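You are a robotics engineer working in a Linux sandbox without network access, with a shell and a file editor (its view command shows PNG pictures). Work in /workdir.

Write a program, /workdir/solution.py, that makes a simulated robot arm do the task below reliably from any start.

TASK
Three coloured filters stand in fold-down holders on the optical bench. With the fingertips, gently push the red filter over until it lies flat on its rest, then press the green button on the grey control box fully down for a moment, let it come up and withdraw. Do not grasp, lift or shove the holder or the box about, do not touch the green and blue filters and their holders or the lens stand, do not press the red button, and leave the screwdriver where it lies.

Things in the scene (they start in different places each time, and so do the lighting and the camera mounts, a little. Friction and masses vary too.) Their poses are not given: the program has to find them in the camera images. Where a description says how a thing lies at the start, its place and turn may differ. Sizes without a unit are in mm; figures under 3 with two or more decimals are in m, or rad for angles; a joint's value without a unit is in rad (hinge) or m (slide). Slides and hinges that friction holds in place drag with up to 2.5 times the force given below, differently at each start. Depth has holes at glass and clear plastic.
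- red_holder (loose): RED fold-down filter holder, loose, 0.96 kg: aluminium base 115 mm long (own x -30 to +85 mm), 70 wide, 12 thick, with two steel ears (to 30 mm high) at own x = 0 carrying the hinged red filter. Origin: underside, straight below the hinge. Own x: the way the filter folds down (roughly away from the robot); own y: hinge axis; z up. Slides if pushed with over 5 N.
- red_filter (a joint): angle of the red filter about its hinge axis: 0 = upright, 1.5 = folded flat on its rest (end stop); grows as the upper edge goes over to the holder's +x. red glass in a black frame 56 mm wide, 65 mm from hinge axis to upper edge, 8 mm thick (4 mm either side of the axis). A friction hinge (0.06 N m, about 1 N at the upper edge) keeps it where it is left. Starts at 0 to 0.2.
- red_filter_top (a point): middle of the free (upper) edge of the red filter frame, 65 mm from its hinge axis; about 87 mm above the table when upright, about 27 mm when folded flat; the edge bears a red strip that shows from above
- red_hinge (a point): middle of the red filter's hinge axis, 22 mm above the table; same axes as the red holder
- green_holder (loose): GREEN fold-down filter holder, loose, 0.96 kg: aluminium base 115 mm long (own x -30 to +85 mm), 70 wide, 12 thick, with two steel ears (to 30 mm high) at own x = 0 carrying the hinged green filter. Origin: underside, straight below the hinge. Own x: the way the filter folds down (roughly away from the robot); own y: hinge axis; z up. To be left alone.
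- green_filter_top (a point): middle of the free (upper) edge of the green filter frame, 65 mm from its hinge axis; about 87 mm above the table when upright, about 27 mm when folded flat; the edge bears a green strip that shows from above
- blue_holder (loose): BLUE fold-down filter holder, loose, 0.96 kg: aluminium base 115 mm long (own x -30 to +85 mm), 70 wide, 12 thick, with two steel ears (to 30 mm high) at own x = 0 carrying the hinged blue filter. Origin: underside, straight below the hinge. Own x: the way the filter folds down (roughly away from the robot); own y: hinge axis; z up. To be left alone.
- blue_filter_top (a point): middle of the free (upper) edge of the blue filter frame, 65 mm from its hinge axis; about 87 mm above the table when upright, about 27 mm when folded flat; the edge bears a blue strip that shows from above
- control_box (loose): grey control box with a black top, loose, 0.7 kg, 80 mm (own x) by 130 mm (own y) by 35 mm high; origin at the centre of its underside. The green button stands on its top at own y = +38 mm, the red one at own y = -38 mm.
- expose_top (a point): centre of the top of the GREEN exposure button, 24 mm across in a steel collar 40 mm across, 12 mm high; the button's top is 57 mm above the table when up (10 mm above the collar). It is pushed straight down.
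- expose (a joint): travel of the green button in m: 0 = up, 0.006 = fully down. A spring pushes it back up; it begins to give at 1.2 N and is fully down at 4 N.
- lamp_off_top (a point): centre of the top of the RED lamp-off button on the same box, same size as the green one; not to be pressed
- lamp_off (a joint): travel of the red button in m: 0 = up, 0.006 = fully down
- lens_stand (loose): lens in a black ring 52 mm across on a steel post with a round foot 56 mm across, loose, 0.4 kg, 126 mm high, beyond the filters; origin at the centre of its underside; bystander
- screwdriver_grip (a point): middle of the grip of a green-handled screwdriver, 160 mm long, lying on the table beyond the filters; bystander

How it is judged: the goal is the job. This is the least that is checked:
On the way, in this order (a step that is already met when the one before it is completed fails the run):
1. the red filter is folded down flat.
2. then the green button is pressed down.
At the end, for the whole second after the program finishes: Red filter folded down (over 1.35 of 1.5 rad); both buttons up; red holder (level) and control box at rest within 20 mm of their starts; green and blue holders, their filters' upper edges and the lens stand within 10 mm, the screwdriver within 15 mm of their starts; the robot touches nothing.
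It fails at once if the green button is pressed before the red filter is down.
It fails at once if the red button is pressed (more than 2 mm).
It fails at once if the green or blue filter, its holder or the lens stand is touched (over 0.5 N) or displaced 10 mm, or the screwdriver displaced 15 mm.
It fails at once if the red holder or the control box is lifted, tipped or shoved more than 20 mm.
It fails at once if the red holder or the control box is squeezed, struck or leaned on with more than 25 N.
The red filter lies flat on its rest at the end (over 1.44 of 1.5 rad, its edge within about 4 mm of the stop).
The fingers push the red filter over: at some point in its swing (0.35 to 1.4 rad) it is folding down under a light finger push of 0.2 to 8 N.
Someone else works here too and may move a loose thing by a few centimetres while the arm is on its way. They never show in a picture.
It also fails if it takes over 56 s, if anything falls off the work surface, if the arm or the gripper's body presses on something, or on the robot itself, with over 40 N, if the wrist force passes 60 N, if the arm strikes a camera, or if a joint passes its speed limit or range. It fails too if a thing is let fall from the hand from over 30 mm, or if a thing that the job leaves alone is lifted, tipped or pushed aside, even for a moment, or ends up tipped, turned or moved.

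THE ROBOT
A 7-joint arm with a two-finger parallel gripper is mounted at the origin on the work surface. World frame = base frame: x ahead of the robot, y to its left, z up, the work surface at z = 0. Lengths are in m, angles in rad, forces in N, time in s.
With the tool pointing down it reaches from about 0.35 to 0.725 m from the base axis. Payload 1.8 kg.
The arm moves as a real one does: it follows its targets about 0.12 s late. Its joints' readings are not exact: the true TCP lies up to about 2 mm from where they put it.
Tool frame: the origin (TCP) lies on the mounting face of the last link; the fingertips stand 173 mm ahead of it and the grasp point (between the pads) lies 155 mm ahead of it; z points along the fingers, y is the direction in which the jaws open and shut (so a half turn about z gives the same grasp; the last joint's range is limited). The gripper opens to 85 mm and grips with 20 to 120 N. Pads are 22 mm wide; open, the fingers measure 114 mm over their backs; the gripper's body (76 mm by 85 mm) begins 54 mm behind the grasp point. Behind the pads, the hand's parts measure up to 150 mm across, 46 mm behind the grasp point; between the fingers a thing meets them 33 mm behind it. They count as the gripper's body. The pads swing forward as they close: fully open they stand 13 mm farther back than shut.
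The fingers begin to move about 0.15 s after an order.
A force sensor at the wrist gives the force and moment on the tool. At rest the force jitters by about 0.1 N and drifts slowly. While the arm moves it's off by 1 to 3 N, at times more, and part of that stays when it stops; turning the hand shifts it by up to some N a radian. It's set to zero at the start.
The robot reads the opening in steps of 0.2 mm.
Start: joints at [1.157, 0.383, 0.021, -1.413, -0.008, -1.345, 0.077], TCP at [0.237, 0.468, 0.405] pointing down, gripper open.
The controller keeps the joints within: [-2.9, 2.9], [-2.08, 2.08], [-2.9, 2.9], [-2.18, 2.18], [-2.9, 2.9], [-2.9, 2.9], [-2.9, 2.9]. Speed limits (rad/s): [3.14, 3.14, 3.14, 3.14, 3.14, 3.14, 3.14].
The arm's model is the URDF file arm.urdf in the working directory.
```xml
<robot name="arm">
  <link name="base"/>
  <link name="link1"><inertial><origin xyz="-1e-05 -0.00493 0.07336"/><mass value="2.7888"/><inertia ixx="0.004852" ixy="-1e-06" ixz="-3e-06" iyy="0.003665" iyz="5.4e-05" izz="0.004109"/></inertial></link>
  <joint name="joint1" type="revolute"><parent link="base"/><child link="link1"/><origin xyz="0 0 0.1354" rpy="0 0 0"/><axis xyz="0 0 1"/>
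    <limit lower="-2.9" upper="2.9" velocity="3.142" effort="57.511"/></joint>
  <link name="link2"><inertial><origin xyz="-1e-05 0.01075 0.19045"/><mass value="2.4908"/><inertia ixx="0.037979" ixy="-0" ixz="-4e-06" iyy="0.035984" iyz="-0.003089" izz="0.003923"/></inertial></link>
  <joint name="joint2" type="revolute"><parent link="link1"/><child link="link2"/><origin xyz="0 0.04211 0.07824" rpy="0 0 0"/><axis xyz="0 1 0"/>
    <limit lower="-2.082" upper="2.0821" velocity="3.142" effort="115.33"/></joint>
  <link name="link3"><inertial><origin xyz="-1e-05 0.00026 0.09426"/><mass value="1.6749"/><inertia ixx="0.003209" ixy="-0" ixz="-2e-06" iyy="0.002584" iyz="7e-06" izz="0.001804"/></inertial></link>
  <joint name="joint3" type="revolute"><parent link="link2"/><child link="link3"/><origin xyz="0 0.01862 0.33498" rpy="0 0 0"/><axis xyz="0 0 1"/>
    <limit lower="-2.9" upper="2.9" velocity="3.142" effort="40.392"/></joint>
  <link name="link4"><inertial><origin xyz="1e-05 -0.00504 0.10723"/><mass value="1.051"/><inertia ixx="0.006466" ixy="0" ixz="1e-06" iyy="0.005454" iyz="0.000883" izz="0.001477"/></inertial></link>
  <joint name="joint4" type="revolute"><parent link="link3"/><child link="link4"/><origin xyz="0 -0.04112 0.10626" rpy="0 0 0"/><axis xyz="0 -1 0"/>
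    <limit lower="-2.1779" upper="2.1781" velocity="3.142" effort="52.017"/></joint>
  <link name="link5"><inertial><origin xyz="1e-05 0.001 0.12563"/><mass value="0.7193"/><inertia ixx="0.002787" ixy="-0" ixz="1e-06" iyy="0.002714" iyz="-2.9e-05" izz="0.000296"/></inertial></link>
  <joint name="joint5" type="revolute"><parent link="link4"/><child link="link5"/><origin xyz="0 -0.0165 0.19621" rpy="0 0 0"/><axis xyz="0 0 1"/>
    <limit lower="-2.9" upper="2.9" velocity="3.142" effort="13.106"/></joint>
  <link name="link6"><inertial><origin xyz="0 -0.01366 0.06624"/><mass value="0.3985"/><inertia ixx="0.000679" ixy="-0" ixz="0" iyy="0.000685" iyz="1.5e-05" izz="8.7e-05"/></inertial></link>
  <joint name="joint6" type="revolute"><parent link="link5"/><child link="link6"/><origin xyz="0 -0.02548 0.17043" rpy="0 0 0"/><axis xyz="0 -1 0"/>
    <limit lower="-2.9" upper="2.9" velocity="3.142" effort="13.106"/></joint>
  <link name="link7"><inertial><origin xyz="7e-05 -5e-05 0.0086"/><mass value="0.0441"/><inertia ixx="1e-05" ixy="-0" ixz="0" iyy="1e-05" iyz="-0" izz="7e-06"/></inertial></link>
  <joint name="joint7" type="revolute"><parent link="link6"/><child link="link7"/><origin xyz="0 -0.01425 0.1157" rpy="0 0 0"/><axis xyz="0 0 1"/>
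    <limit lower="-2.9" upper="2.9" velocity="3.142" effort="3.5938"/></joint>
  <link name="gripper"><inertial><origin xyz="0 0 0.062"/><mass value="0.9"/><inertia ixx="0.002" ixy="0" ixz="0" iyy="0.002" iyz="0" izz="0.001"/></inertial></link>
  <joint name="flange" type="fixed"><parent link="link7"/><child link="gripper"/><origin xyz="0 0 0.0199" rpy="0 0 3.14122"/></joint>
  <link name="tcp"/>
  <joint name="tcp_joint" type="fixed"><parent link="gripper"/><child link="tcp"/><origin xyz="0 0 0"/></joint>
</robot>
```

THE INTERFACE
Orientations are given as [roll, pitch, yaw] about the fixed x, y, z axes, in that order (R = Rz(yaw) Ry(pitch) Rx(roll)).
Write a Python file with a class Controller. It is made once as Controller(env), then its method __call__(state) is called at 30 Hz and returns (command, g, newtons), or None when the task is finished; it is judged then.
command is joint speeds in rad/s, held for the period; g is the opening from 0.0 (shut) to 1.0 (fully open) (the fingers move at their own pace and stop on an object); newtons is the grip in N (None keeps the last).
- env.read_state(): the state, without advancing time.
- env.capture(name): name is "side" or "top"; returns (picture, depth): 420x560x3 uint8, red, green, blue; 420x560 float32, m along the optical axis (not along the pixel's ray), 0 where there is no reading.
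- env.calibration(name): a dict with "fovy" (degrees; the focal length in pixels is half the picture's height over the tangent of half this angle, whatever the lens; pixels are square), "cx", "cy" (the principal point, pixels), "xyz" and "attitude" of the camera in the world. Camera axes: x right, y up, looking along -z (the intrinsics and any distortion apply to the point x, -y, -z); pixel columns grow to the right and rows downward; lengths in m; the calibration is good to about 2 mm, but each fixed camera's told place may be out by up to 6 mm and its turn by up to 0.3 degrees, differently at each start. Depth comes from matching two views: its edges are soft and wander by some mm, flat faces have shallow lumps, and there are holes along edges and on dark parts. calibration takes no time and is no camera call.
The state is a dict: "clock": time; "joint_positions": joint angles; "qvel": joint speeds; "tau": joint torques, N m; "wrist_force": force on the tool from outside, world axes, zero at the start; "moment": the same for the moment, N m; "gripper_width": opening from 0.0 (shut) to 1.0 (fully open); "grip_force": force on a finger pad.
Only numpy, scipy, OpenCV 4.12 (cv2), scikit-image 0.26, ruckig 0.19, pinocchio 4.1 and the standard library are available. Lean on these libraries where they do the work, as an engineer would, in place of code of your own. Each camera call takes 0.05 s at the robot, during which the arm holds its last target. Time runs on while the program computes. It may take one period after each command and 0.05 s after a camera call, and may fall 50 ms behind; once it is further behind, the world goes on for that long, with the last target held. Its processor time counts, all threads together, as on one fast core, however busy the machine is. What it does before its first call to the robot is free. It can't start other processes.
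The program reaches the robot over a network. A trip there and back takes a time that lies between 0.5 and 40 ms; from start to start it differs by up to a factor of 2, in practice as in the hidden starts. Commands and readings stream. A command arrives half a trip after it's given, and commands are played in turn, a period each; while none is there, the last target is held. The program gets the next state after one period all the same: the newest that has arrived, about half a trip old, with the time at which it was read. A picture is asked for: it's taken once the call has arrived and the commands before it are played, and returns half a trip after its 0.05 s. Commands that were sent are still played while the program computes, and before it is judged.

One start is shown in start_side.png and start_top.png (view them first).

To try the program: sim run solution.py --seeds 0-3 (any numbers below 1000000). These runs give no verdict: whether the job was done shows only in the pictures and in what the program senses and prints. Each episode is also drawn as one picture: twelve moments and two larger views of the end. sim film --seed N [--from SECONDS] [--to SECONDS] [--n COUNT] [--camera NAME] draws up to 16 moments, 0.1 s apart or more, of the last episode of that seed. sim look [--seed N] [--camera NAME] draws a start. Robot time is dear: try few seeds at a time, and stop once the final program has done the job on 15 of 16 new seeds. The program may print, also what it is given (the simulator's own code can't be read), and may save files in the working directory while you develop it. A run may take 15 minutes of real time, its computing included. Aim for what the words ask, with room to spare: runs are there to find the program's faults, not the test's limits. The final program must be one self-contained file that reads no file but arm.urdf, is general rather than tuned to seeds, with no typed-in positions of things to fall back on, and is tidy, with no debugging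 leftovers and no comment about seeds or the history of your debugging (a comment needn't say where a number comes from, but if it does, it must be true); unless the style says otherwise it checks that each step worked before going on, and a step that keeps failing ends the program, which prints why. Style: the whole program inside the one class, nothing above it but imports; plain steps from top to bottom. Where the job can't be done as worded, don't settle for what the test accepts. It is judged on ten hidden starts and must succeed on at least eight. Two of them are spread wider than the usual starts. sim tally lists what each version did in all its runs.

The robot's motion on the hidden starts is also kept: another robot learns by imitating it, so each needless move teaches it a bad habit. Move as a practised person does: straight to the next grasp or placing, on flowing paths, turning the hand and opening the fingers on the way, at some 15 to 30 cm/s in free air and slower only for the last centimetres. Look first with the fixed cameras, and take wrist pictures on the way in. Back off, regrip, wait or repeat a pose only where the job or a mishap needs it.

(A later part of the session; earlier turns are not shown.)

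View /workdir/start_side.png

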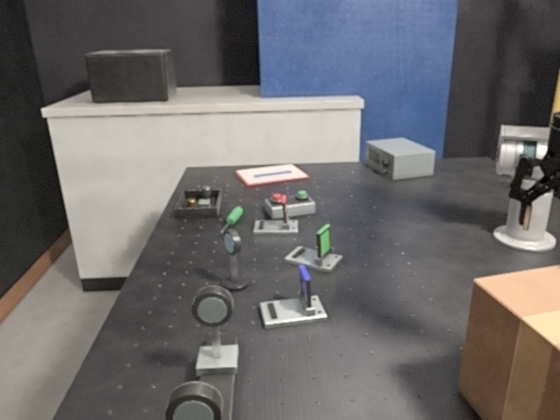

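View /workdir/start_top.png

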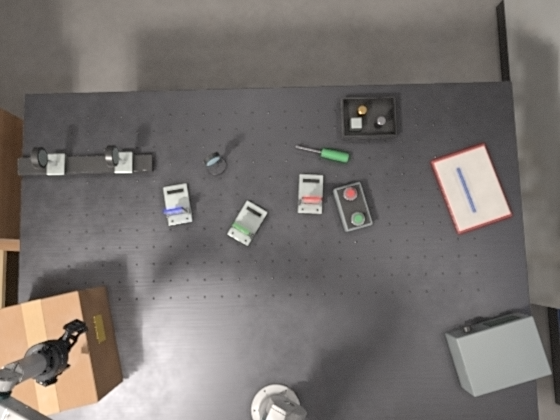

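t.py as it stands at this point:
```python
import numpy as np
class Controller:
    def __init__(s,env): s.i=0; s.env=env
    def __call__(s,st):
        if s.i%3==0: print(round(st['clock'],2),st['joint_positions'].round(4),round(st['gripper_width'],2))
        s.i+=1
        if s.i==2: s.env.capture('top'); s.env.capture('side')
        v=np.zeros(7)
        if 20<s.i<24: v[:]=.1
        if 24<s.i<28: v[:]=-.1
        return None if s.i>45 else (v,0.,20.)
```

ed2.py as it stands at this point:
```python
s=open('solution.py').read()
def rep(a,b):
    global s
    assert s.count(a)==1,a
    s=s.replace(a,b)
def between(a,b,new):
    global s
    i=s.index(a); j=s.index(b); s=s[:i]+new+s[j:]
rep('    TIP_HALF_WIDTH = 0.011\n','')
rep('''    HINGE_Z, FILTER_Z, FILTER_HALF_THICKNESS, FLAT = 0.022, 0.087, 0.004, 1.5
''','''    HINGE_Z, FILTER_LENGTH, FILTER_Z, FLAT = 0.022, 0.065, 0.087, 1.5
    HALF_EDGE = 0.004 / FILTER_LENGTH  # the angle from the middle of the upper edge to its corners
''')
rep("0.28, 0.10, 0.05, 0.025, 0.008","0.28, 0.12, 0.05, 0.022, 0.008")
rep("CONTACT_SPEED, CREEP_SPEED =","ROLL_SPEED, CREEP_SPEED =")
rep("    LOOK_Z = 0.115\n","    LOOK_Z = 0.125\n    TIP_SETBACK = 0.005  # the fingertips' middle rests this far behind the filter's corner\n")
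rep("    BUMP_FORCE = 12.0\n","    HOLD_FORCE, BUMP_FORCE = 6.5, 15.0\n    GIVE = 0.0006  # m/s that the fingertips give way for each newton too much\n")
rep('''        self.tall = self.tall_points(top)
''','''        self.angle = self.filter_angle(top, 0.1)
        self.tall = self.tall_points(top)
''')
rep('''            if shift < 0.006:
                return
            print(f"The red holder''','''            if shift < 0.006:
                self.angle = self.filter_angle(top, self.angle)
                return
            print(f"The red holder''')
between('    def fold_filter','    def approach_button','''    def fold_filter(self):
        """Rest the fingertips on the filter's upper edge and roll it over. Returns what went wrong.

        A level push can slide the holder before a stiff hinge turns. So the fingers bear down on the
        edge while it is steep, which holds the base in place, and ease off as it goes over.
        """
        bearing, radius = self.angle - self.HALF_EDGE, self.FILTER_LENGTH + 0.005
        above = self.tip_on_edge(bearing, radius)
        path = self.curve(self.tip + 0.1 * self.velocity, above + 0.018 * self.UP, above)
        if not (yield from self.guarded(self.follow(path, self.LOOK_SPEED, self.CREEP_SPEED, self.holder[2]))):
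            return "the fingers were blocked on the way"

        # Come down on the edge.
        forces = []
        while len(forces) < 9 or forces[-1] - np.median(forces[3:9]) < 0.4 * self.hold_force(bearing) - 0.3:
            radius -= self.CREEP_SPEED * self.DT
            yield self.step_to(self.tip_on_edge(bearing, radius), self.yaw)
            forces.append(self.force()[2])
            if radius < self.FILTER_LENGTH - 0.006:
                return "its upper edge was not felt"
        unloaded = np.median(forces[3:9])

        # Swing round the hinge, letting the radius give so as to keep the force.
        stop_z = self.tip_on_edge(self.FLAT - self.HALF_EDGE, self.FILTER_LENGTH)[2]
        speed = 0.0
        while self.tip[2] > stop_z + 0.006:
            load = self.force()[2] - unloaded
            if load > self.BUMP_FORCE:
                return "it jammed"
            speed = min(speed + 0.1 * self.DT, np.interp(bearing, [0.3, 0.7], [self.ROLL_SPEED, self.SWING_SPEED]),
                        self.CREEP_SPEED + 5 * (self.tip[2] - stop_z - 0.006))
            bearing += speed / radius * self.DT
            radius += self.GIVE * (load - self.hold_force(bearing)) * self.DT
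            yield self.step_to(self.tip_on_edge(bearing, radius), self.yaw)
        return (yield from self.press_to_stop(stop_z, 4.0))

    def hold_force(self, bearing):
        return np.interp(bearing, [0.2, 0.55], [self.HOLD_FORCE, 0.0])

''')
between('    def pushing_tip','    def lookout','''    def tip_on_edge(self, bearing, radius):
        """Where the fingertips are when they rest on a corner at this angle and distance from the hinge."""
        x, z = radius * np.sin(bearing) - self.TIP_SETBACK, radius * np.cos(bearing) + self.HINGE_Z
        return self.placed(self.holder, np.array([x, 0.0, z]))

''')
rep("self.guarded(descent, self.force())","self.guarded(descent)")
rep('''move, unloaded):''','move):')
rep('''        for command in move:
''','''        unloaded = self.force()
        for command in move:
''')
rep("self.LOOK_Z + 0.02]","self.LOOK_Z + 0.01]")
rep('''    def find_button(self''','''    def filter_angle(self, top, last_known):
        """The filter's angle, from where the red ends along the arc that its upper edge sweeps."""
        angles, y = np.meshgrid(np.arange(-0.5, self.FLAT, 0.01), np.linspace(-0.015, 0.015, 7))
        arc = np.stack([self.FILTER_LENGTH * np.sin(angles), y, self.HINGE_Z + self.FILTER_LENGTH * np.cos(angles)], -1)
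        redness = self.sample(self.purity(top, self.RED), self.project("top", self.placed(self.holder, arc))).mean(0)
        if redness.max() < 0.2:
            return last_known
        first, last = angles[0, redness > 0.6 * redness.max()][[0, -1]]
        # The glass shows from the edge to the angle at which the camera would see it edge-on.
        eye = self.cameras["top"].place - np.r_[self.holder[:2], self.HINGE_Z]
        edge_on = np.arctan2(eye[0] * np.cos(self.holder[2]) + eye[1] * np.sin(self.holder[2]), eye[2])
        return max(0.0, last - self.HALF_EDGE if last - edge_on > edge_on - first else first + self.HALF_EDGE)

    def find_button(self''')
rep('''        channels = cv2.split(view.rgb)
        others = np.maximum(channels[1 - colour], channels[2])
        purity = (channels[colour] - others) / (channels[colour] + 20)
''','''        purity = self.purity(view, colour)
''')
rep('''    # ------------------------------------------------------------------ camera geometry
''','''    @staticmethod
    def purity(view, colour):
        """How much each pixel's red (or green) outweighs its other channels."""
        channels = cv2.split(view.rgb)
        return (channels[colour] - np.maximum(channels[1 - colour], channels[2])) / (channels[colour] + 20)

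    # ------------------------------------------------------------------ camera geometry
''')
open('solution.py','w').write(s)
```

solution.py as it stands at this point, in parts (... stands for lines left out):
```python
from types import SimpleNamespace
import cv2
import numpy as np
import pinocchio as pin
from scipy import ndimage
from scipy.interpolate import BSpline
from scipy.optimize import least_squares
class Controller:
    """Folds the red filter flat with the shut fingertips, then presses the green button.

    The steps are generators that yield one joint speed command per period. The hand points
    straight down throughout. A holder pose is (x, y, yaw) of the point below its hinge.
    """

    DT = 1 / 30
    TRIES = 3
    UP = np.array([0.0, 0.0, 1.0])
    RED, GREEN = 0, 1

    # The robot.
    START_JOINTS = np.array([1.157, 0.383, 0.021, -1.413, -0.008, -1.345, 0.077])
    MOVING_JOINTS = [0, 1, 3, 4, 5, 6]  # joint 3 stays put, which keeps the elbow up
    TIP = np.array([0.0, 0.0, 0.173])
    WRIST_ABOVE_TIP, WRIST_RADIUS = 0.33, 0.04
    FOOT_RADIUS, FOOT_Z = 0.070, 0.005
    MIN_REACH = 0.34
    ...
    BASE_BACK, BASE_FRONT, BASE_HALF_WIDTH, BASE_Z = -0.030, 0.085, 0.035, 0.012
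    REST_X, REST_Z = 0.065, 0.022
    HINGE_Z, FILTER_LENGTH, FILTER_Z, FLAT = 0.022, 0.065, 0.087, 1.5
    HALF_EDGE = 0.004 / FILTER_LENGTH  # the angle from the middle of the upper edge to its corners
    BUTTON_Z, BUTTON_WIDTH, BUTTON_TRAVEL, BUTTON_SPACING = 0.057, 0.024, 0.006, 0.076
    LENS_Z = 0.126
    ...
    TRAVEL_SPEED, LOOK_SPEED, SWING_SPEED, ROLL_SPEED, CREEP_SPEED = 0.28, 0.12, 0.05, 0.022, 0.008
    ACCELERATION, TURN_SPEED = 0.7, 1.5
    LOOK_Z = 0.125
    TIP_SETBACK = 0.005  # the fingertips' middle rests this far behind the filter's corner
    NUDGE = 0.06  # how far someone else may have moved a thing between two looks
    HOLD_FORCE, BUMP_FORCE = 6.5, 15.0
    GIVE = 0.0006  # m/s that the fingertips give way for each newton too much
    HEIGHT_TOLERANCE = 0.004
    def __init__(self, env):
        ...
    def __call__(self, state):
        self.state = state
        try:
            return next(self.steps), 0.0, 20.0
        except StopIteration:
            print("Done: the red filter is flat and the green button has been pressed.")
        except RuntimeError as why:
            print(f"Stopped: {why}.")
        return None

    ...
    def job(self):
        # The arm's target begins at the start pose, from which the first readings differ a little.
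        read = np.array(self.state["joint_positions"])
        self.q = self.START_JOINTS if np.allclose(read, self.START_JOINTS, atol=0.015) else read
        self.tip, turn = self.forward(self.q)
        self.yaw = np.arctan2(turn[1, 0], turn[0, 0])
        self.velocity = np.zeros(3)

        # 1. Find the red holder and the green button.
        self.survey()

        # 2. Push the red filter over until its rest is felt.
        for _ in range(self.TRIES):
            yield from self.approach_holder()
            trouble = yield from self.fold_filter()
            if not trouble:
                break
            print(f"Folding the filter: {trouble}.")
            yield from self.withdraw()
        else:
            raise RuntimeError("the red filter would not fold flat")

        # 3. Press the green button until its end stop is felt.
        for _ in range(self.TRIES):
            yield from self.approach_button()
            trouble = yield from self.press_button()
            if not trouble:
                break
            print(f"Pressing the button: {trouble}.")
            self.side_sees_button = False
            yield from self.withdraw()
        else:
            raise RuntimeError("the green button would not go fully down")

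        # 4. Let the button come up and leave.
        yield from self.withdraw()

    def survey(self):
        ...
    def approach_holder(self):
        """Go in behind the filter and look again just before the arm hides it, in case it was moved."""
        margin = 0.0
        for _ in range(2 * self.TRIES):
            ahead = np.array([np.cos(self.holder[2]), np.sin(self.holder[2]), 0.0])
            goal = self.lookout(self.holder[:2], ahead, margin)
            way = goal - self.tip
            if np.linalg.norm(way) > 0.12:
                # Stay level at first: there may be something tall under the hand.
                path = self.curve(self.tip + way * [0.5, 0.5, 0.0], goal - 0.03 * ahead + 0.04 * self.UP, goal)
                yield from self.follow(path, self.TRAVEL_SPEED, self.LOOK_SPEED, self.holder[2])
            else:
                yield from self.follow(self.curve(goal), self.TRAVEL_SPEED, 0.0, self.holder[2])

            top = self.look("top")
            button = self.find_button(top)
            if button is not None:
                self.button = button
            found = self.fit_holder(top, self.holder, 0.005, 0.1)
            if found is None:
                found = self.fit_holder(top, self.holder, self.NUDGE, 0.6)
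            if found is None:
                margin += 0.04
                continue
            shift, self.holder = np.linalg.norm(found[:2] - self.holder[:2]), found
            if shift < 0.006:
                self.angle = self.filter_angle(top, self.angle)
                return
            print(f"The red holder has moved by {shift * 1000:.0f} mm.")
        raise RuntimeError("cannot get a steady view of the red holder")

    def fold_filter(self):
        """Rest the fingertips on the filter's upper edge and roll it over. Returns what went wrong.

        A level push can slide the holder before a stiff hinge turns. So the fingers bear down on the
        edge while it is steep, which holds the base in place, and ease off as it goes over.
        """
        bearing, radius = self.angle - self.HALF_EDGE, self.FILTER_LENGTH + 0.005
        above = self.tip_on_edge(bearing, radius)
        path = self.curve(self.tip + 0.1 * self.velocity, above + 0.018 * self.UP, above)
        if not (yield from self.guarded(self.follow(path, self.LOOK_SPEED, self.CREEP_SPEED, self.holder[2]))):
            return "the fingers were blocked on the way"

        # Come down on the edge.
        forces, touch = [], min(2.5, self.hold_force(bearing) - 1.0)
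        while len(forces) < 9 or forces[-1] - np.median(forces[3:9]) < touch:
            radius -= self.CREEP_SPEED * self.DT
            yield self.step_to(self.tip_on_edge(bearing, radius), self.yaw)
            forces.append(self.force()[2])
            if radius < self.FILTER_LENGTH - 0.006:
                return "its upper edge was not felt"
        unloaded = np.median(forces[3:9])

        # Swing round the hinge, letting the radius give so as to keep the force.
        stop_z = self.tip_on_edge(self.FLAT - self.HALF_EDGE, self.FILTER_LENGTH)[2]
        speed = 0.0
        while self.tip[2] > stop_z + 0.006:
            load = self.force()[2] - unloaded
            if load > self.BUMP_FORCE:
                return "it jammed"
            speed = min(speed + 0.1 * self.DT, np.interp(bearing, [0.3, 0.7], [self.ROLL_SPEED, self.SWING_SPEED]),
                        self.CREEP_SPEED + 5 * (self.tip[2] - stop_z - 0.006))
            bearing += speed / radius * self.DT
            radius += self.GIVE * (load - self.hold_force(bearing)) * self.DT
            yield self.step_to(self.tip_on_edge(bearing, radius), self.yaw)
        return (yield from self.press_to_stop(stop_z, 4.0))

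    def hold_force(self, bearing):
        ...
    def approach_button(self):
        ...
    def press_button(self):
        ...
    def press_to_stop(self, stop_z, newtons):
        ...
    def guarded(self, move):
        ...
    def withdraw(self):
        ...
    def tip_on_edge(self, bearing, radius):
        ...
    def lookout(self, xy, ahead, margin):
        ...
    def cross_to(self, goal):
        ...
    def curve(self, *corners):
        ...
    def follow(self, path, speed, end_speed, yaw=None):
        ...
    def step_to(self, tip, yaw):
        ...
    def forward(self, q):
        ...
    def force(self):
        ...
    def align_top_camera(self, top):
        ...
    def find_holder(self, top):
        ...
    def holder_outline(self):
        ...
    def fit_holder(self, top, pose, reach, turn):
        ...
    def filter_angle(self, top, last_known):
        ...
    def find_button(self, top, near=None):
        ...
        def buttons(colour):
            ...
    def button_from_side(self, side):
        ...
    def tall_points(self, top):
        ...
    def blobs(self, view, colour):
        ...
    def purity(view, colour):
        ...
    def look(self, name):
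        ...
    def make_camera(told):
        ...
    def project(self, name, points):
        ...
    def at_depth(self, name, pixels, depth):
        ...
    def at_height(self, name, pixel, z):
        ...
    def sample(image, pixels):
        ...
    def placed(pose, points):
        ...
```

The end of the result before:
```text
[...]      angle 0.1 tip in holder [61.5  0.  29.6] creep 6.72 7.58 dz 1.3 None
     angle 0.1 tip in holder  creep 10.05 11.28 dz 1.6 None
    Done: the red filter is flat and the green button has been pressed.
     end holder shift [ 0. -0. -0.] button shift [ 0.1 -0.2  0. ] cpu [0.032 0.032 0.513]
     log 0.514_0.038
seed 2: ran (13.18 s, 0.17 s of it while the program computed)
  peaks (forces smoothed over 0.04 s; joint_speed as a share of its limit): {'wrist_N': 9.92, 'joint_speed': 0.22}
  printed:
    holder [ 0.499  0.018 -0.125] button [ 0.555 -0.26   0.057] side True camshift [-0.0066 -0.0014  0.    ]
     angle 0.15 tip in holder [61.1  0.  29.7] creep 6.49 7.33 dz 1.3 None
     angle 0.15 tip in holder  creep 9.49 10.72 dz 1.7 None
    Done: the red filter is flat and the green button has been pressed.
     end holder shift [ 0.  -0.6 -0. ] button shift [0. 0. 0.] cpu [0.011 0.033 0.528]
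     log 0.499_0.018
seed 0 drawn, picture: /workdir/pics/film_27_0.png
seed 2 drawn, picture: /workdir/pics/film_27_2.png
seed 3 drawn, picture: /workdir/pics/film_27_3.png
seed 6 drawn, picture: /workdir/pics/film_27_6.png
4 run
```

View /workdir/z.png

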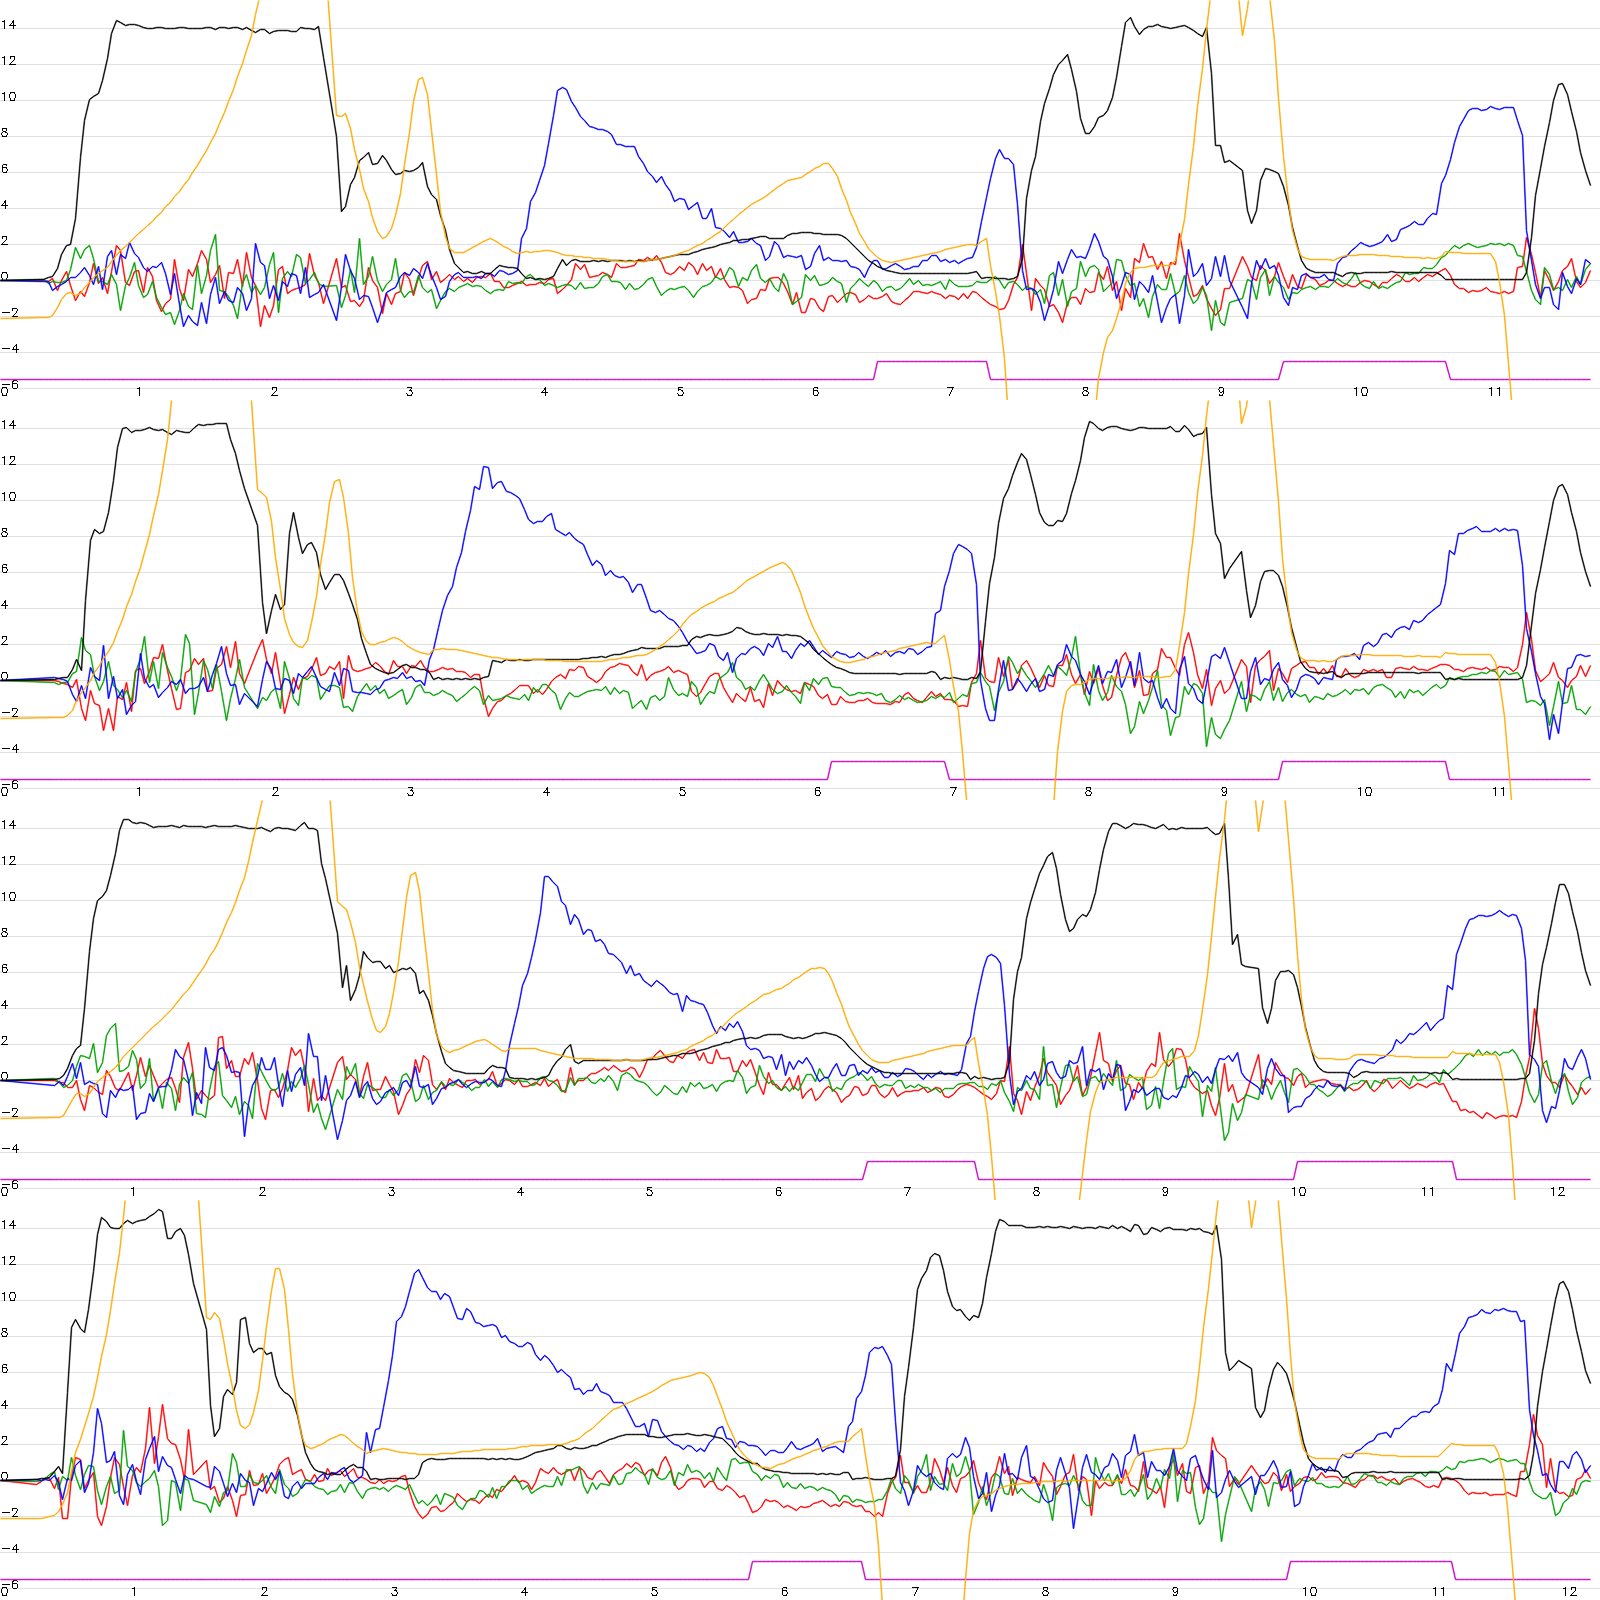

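```bash
cd /workdir; cat > ed4.py <<'E'
exec(open('ed2.py').read().split("rep('    TIP_HALF")[0])
rep('''        unloaded = np.median(forces[3:9])
''','''        unloaded = np.median(forces[3:9])
        radius += self.CREEP_SPEED * self.LAG  # the target has run this far ahead of the fingers
''')
rep("    DT = 1 / 30\n","    DT, LAG = 1 / 30, 0.12\n")
rep("goal - 0.03 * ahead + 0.04 * self.UP","goal - 0.04 * ahead + 0.025 * self.UP")
open('solution.py','w').write(s)
E
python ed4.py; mkdir -p looks; for s in $(seq 100 147); do p=$(sim look --seed $s --camera top | sed 's/picture: //'); cp $p looks/$s.png; done; python -c "
import cv2,glob,numpy as np
F=sorted(glob.glob('looks/*')); I=[cv2.imread(f) for f in F]; print(I[0].shape)
I=[cv2.resize(i,(560,420))[110:290,110:420] for i in I]
for i,f in zip(I,F): cv2.putText(i,f[6:9],(2,175),0,.5,(0,255,255))
cv2.imwrite('z.png',np.vstack([np.hstack(I[i:i+6]) for i in range(0,48,6)]))"
```

View /workdir/z.png

```text
(420, 560, 3)
```

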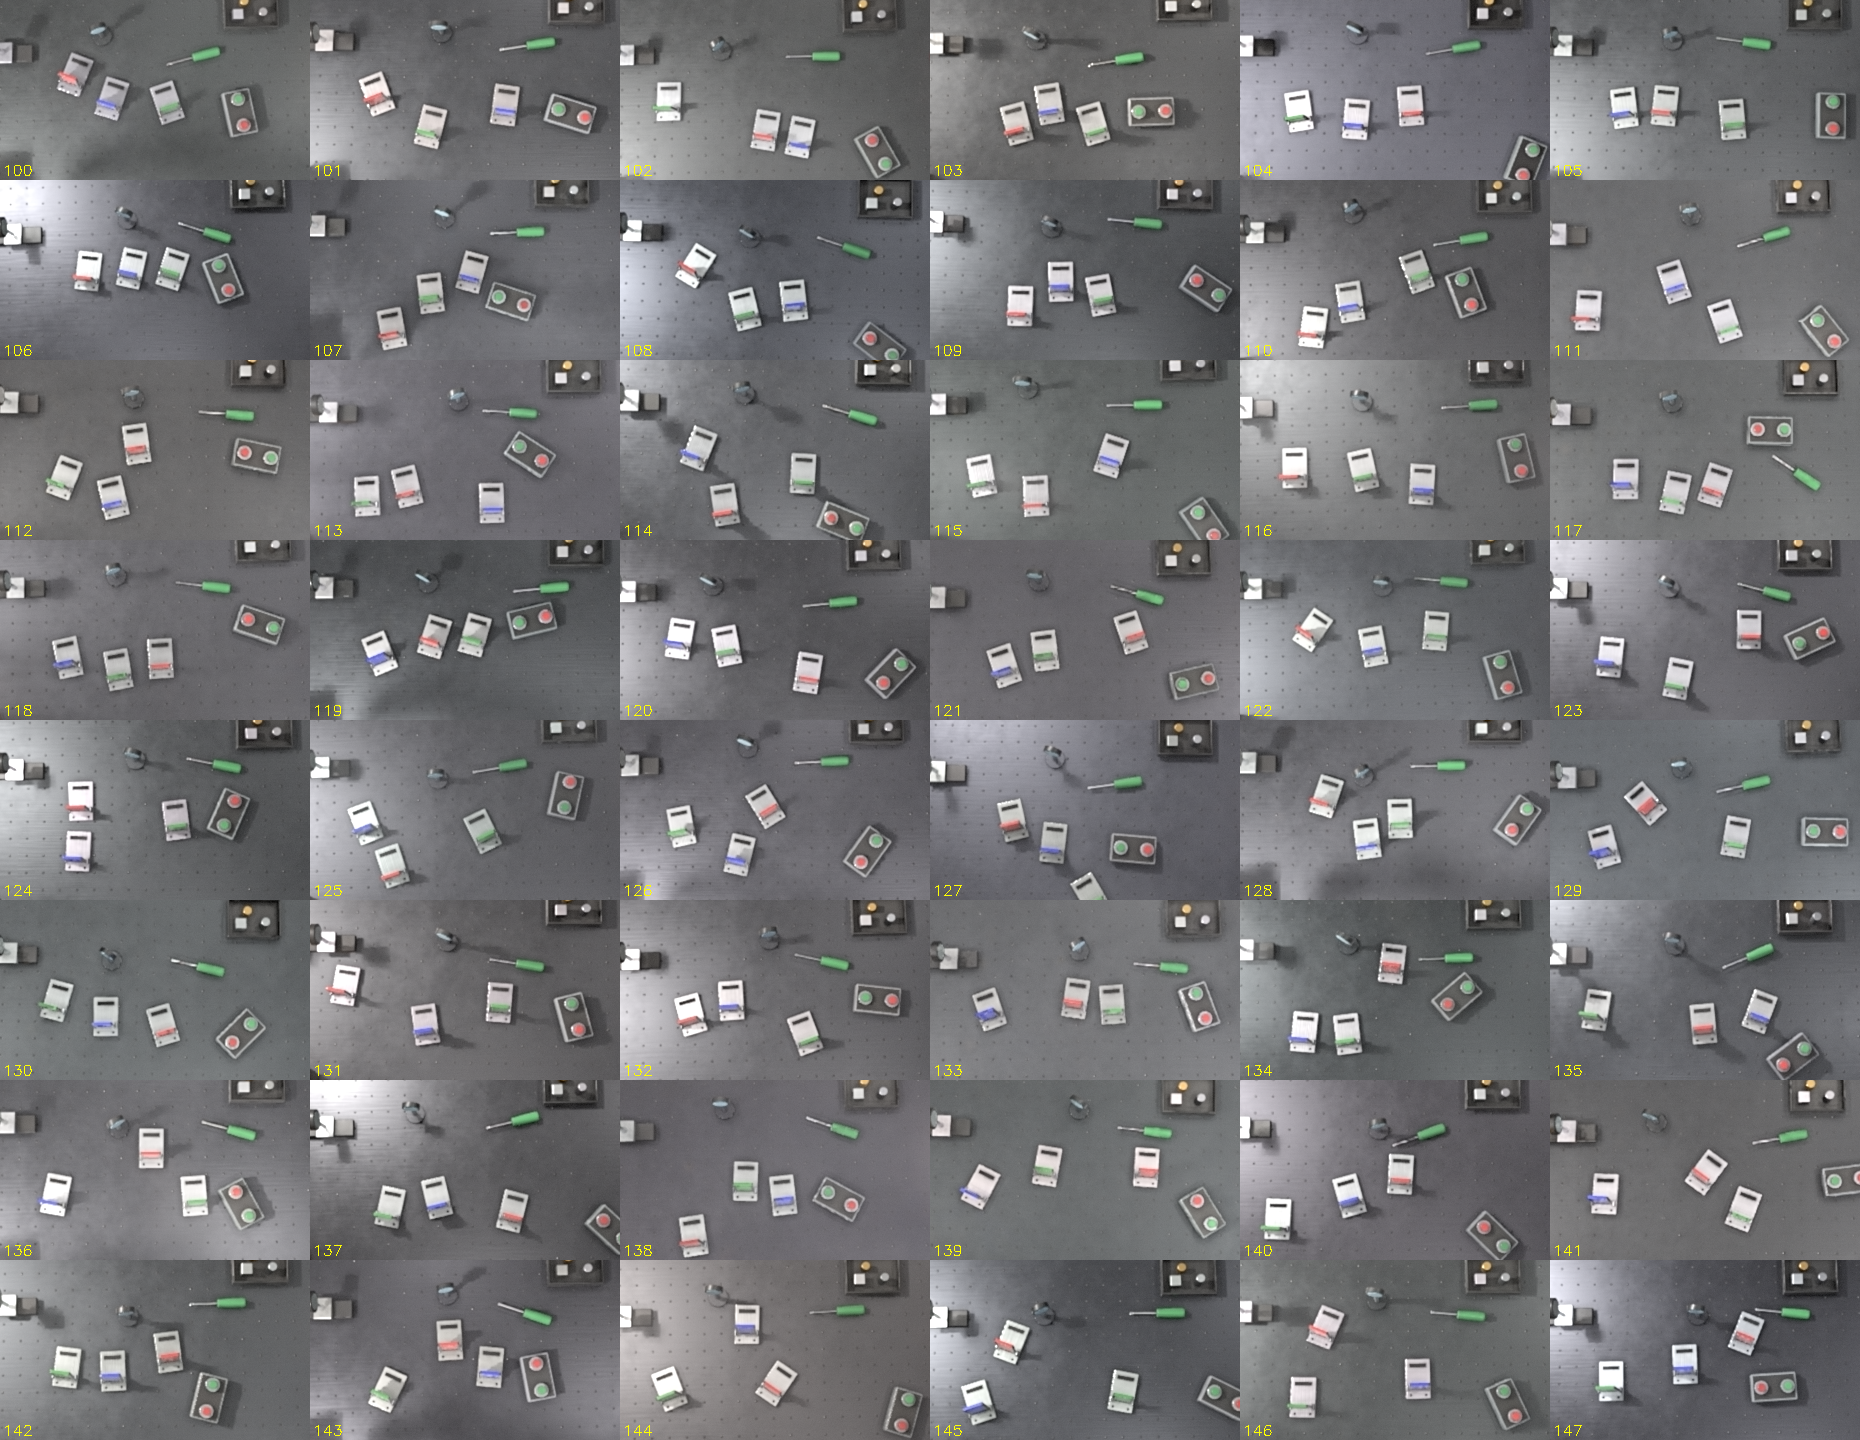

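```bash
cd /workdir; cat solution.py > t.py; cat >> t.py <<'E'
Base=Controller
class Controller(Base):
    def job(s):
        s.q=s.START_JOINTS; s.tip,R=s.forward(s.q); s.yaw=np.arctan2(R[1,0],R[0,0]); s.velocity=np.zeros(3); out=[]
        for yaw,p in((1.5,[.5,.47,.24]),(0.,[.5,.47,.245])):
            yield from s.follow(s.curve(np.array(p)),.25,0,yaw)
            for i in range(10): yield np.zeros(7)
            im=s.look('side').rgb
            X,Z=np.meshgrid(np.arange(100,-100,-.25),np.arange(200,-20,-.25))
            r=s.sample(im,s.project('side',s.tip+np.stack([X,0*X,Z],-1)/1e3)); r=(255*(r/255)**.6).astype('u1')
            for x in range(0,800,80): cv2.line(r,(x,0),(x,880),(255,0,0) if x==400 else (255,255,0))
            for z in range(0,880,80): cv2.line(r,(0,z),(800,z),(255,0,0) if z==800 else (255,255,0))
            out.append(r)
        cv2.imwrite('z.png',np.hstack(out)[...,::-1])
E
sim run t.py --seeds 3
```

View /workdir/z.png

```text
seed 3: ran (5.06 s, 0.57 s of it while the program computed)
  peaks (forces smoothed over 0.04 s; joint_speed as a share of its limit): {'wrist_N': 1.83, 'joint_speed': 0.71}
  printed:
    Done: the red filter is flat and the green button has been pressed.
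seed 3 drawn, picture: /workdir/pics/film_28_3.png
1 run
```

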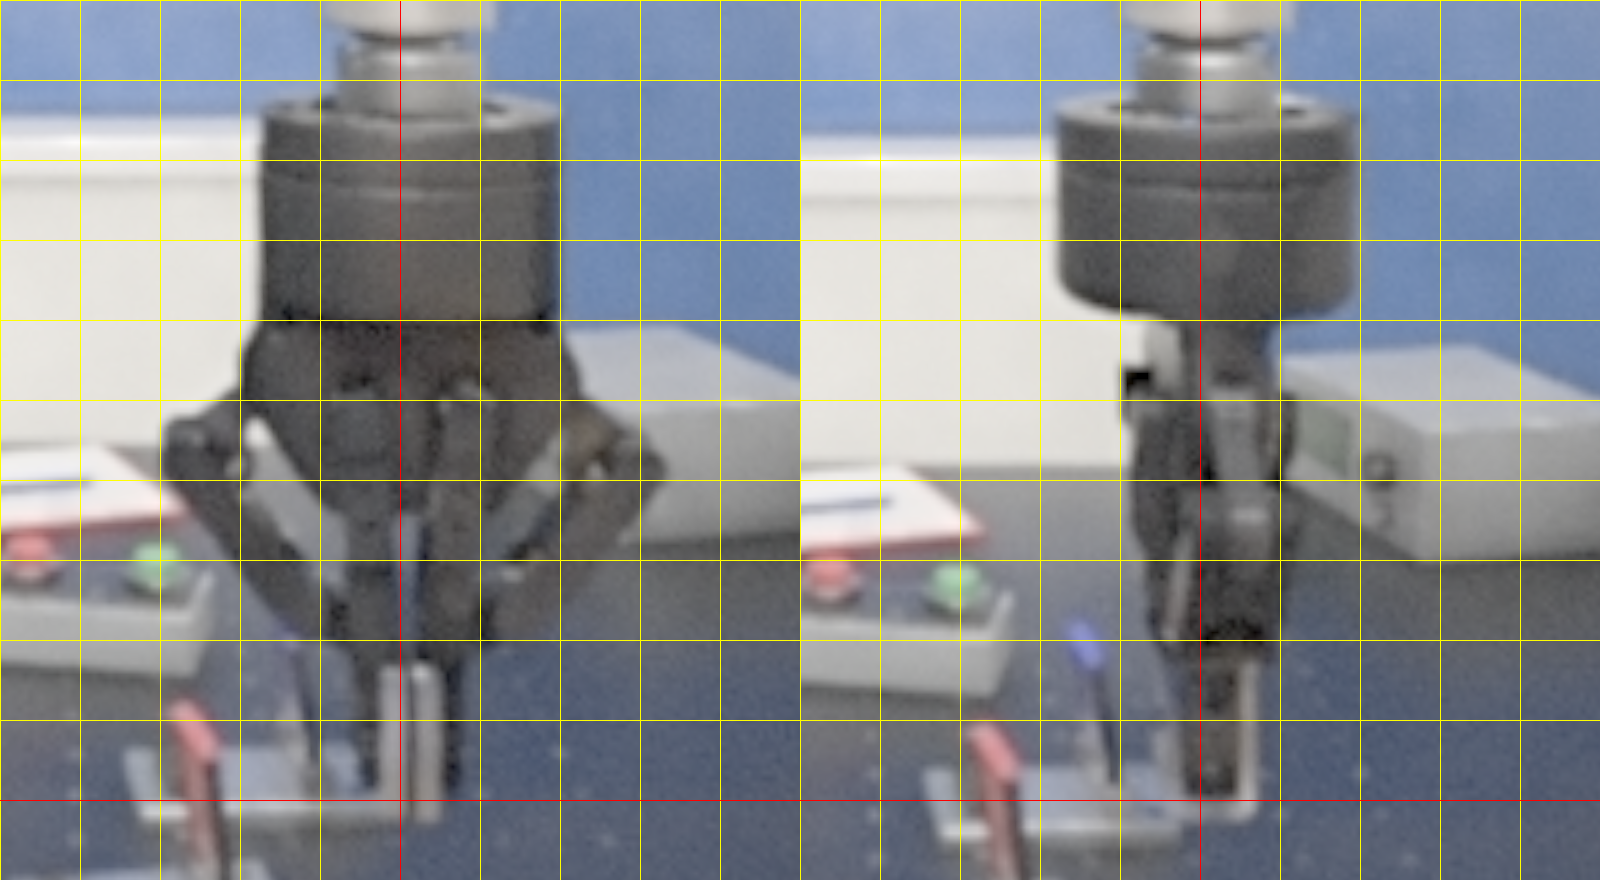

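```bash
cd /workdir; cat > ed5.py <<'E'
exec(open('ed2.py').read().split("rep('    TIP_HALF")[0])
rep('''        except StopIteration:
            print("Done: the red filter is flat and the green button has been pressed.")
        except RuntimeError as why:
            print(f"Stopped: {why}.")
        return None
''','''        except StopIteration:
            return None
        except RuntimeError as why:
            print(f"Stopped: {why}.")
            return None
''')
rep('''leave.
        yield from self.withdraw()
''','''leave.
        yield from self.withdraw()
        print("Done: the red filter is flat and the green button has been pressed.")
''')
open('solution.py','w').write(s)
E
python ed5.py; cat > chg.py <<'E'
import pickle,sys,numpy as np,cv2
rows=[]
for f in sys.argv[1:]:
    L,pics,*_=pickle.load(open(f,'rb')); T=[p[2] for p in pics if p[0]=='top']; S=[p[2] for p in pics if p[0]=='side']
    c=lambda i:i[110:310,120:440,::-1]
    d=cv2.absdiff(T[0],T[-1]); im=np.hstack([c(T[-1]),c(cv2.add(d,d)),cv2.resize(S[-1][170:370,170:450,::-1],(280,200))]).copy()
    cv2.putText(im,f[5:-4],(2,195),0,.5,(0,255,255)); rows.append(im)
    cr=np.nonzero(L[:,13])[0][0]; print(f,'peak fz fold',L[L[:,0]>2][:,9][:max(1,cr-60)].max().round(1),'all',L[:,9].max().round(1),'looks',[p[0][0] for p in pics[:-2]],'T',L[-1,0].round(1))
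if len(rows)%2: rows.append(rows[0]*0)
cv2.imwrite('z.png',np.vstack([np.hstack(rows[i:i+2]) for i in range(0,len(rows),2)]))
E
mv logs/* old/; cat solution.py tail.py > dev.py; sim run dev.py --seeds 124,136,145,134,110,104,125,127 | grep -v drawn; python chg.py logs/*
```

View /workdir/z.png

```text
seed 124: ran (15.07 s, 0.57 s of it while the program computed)
  peaks (forces smoothed over 0.04 s; joint_speed as a share of its limit): {'wrist_N': 10.0, 'joint_speed': 0.26}
  printed:
    holder [0.604 0.237 0.025] button [ 0.552 -0.178  0.057] side False camshift [-0.0124 -0.0021  0.    ]
     angle 0.0 tip in holder [61.3  0.  29.3] creep 6.95 7.85 dz 1.7 None
     angle 0.0 tip in holder  creep 11.35 12.62 dz 1.6 None
    Done: the red filter is flat and the green button has been pressed.
     end holder shift [  0.    0.6 -12.5] button shift [-0.2 -0.1  0. ] cpu [0.022 0.026 1.392]
     log 0.604_0.237
seed 136: ran (16.67 s, 0.56 s of it while the program computed)
  peaks (forces smoothed over 0.04 s; joint_speed as a share of its limit): {'wrist_N': 10.88, 'joint_speed': 0.2}
  printed:
    holder [0.619 0.011 0.   ] button [ 0.448 -0.263  0.057] side True camshift [-0.0038 -0.0063  0.    ]
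     angle 0.02 tip in holder [61.4 -0.  29.7] creep 7.58 8.41 dz 1.6 None
     angle 0.02 tip in holder  creep 12.94 14.21 dz 1.4 None
    Done: the red filter is flat and the green button has been pressed.
     end holder shift [ 0. -0. -0.] button shift [ 0.  -0.1  0. ] cpu [0.024 0.031 1.412]
     log 0.619_0.011
seed 145: ran (14.65 s, 0.41 s of it while the program computed)
  peaks (forces smoothed over 0.04 s; joint_speed as a share of its limit): {'wrist_N': 9.22, 'joint_speed': 0.28}
  printed:
    holder [ 0.622  0.231 -0.375] button [ 0.493 -0.354  0.057] side True camshift [ 0.0003 -0.0018  0.    ]
     angle 0.14 tip in holder [56.5 -0.  29.6] creep 6.47 7.33 dz 1.7 None
     angle 0.14 tip in holder  creep 10.96 12.19 dz 1.7 None
    Done: the red filter is flat and the green button has been pressed.
     end holder shift [  0.   -0.  -12.5] button shift [ 0.1 -0.   0. ] cpu [0.014 0.023 1.2  ]
     log 0.622_0.231
seed 134: ran (14.04 s, 0.56 s of it while the program computed)
  peaks (forces smoothed over 0.04 s; joint_speed as a share of its limit): {'wrist_N': 9.9, 'joint_speed': 0.19}
  printed:
    holder [ 0.653  0.005 -0.125] button [ 0.602 -0.214  0.057] side True camshift [0.0021 0.0053 0.    ]
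     angle 0.17 tip in holder [63.3  0.  29.6] creep 7.43 8.3 dz 1.7 None
     angle 0.17 tip in holder  creep 10.36 11.59 dz 1.8 None
    Done: the red filter is flat and the green button has been pressed.
     end holder shift [ 0. -0. -0.] button shift [0.1 0.1 0. ] cpu [0.011 0.041 1.047]
     log 0.653_0.005
seed 110: ran (13.42 s)
  peaks (forces smoothed over 0.04 s; joint_speed as a share of its limit): {'wrist_N': 10.62, 'joint_speed': 0.34}
  printed:
    holder [ 0.419  0.263 -0.125] button [ 0.579 -0.168  0.057] side False camshift [0.0125 0.0007 0.    ]
     angle 0.1 tip in holder [62.5 -0.  29.7] creep 5.54 6.38 dz 1.2 None
     angle 0.1 tip in holder  creep 9.7 10.97 dz 1.6 None
    Done: the red filter is flat and the green button has been pressed.
     end holder shift [ 0.6 -0.  -0. ] button shift [-0.1  0.1  0. ] cpu [0.019 0.033 0.128]
     log 0.419_0.263
seed 104: ran (14.16 s, 0.07 s of it while the program computed)
  peaks (forces smoothed over 0.04 s; joint_speed as a share of its limit): {'wrist_N': 11.3, 'joint_speed': 0.22}
  printed:
    holder [ 0.523 -0.052  0.075] button [ 0.428 -0.392  0.057] side True camshift [ 0.0054 -0.0016  0.    ]
     angle 0.03 tip in holder [64.4 -0.  29.5] creep 7.02 7.88 dz 1.4 None
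     angle 0.03 tip in holder  creep 10.45 11.68 dz 1.6 None
    Done: the red filter is flat and the green button has been pressed.
     end holder shift [ 0.6 -0.  -0. ] button shift [-0.1  0.3  0. ] cpu [0.013 0.028 0.235]
     log 0.523_-0.052
seed 125: ran (13.86 s, 0.14 s of it while the program computed)
  peaks (forces smoothed over 0.04 s; joint_speed as a share of its limit): {'wrist_N': 10.54, 'joint_speed': 0.19}
  printed:
    holder [0.405 0.221 0.313] button [ 0.585 -0.271  0.057] side True camshift [0.0069 0.0006 0.    ]
     angle 0.0 tip in holder [61.8 -0.  29.5] creep 6.18 7.05 dz 1.2 None
     angle 0.0 tip in holder  creep 10.14 11.41 dz 1.8 None
    Done: the red filter is flat and the green button has been pressed.
     end holder shift [  0.    0.6 -12.5] button shift [-0.1  0.3  0. ] cpu [0.013 0.024 0.348]
     log 0.405_0.221
seed 127: ran (13.45 s, 0.17 s of it while the program computed)
  peaks (forces smoothed over 0.04 s; joint_speed as a share of its limit): {'wrist_N': 10.59, 'joint_speed': 0.18}
  printed:
    holder [0.557 0.201 0.238] button [ 0.503 -0.109  0.057] side True camshift [-0.001  -0.0049  0.    ]
     angle 0.1 tip in holder [62.2 -0.  29.5] creep 6.42 7.28 dz 1.5 None
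     angle 0.1 tip in holder  creep 9.72 10.98 dz 1.4 None
    Done: the red filter is flat and the green button has been pressed.
     end holder shift [ 0.   0.6 -0. ] button shift [-0.4 -0.   0. ] cpu [0.01  0.029 0.359]
     log 0.557_0.201
8 run
logs/0.405_0.221.pkl peak fz fold 10.5 all 10.5 looks ['t', 's', 't', 's'] T 12.4
logs/0.419_0.263.pkl peak fz fold 10.8 all 10.8 looks ['t', 's', 't', 't'] T 12.0
logs/0.523_-0.052.pkl peak fz fold 11.4 all 11.4 looks ['t', 's', 't', 's'] T 12.7
logs/0.557_0.201.pkl peak fz fold 10.8 all 10.8 looks ['t', 's', 't', 's'] T 12.0
logs/0.604_0.237.pkl peak fz fold 7.8 all 10.2 looks ['t', 's', 't', 't'] T 13.6
logs/0.619_0.011.pkl peak fz fold 9.6 all 10.8 looks ['t', 's', 't', 's', 't'] T 15.2
logs/0.622_0.231.pkl peak fz fold 5.8 all 9.1 looks ['t', 's', 't', 's'] T 13.2
logs/0.653_0.005.pkl peak fz fold 10.5 all 10.5 looks ['t', 's', 't', 's'] T 12.6
```

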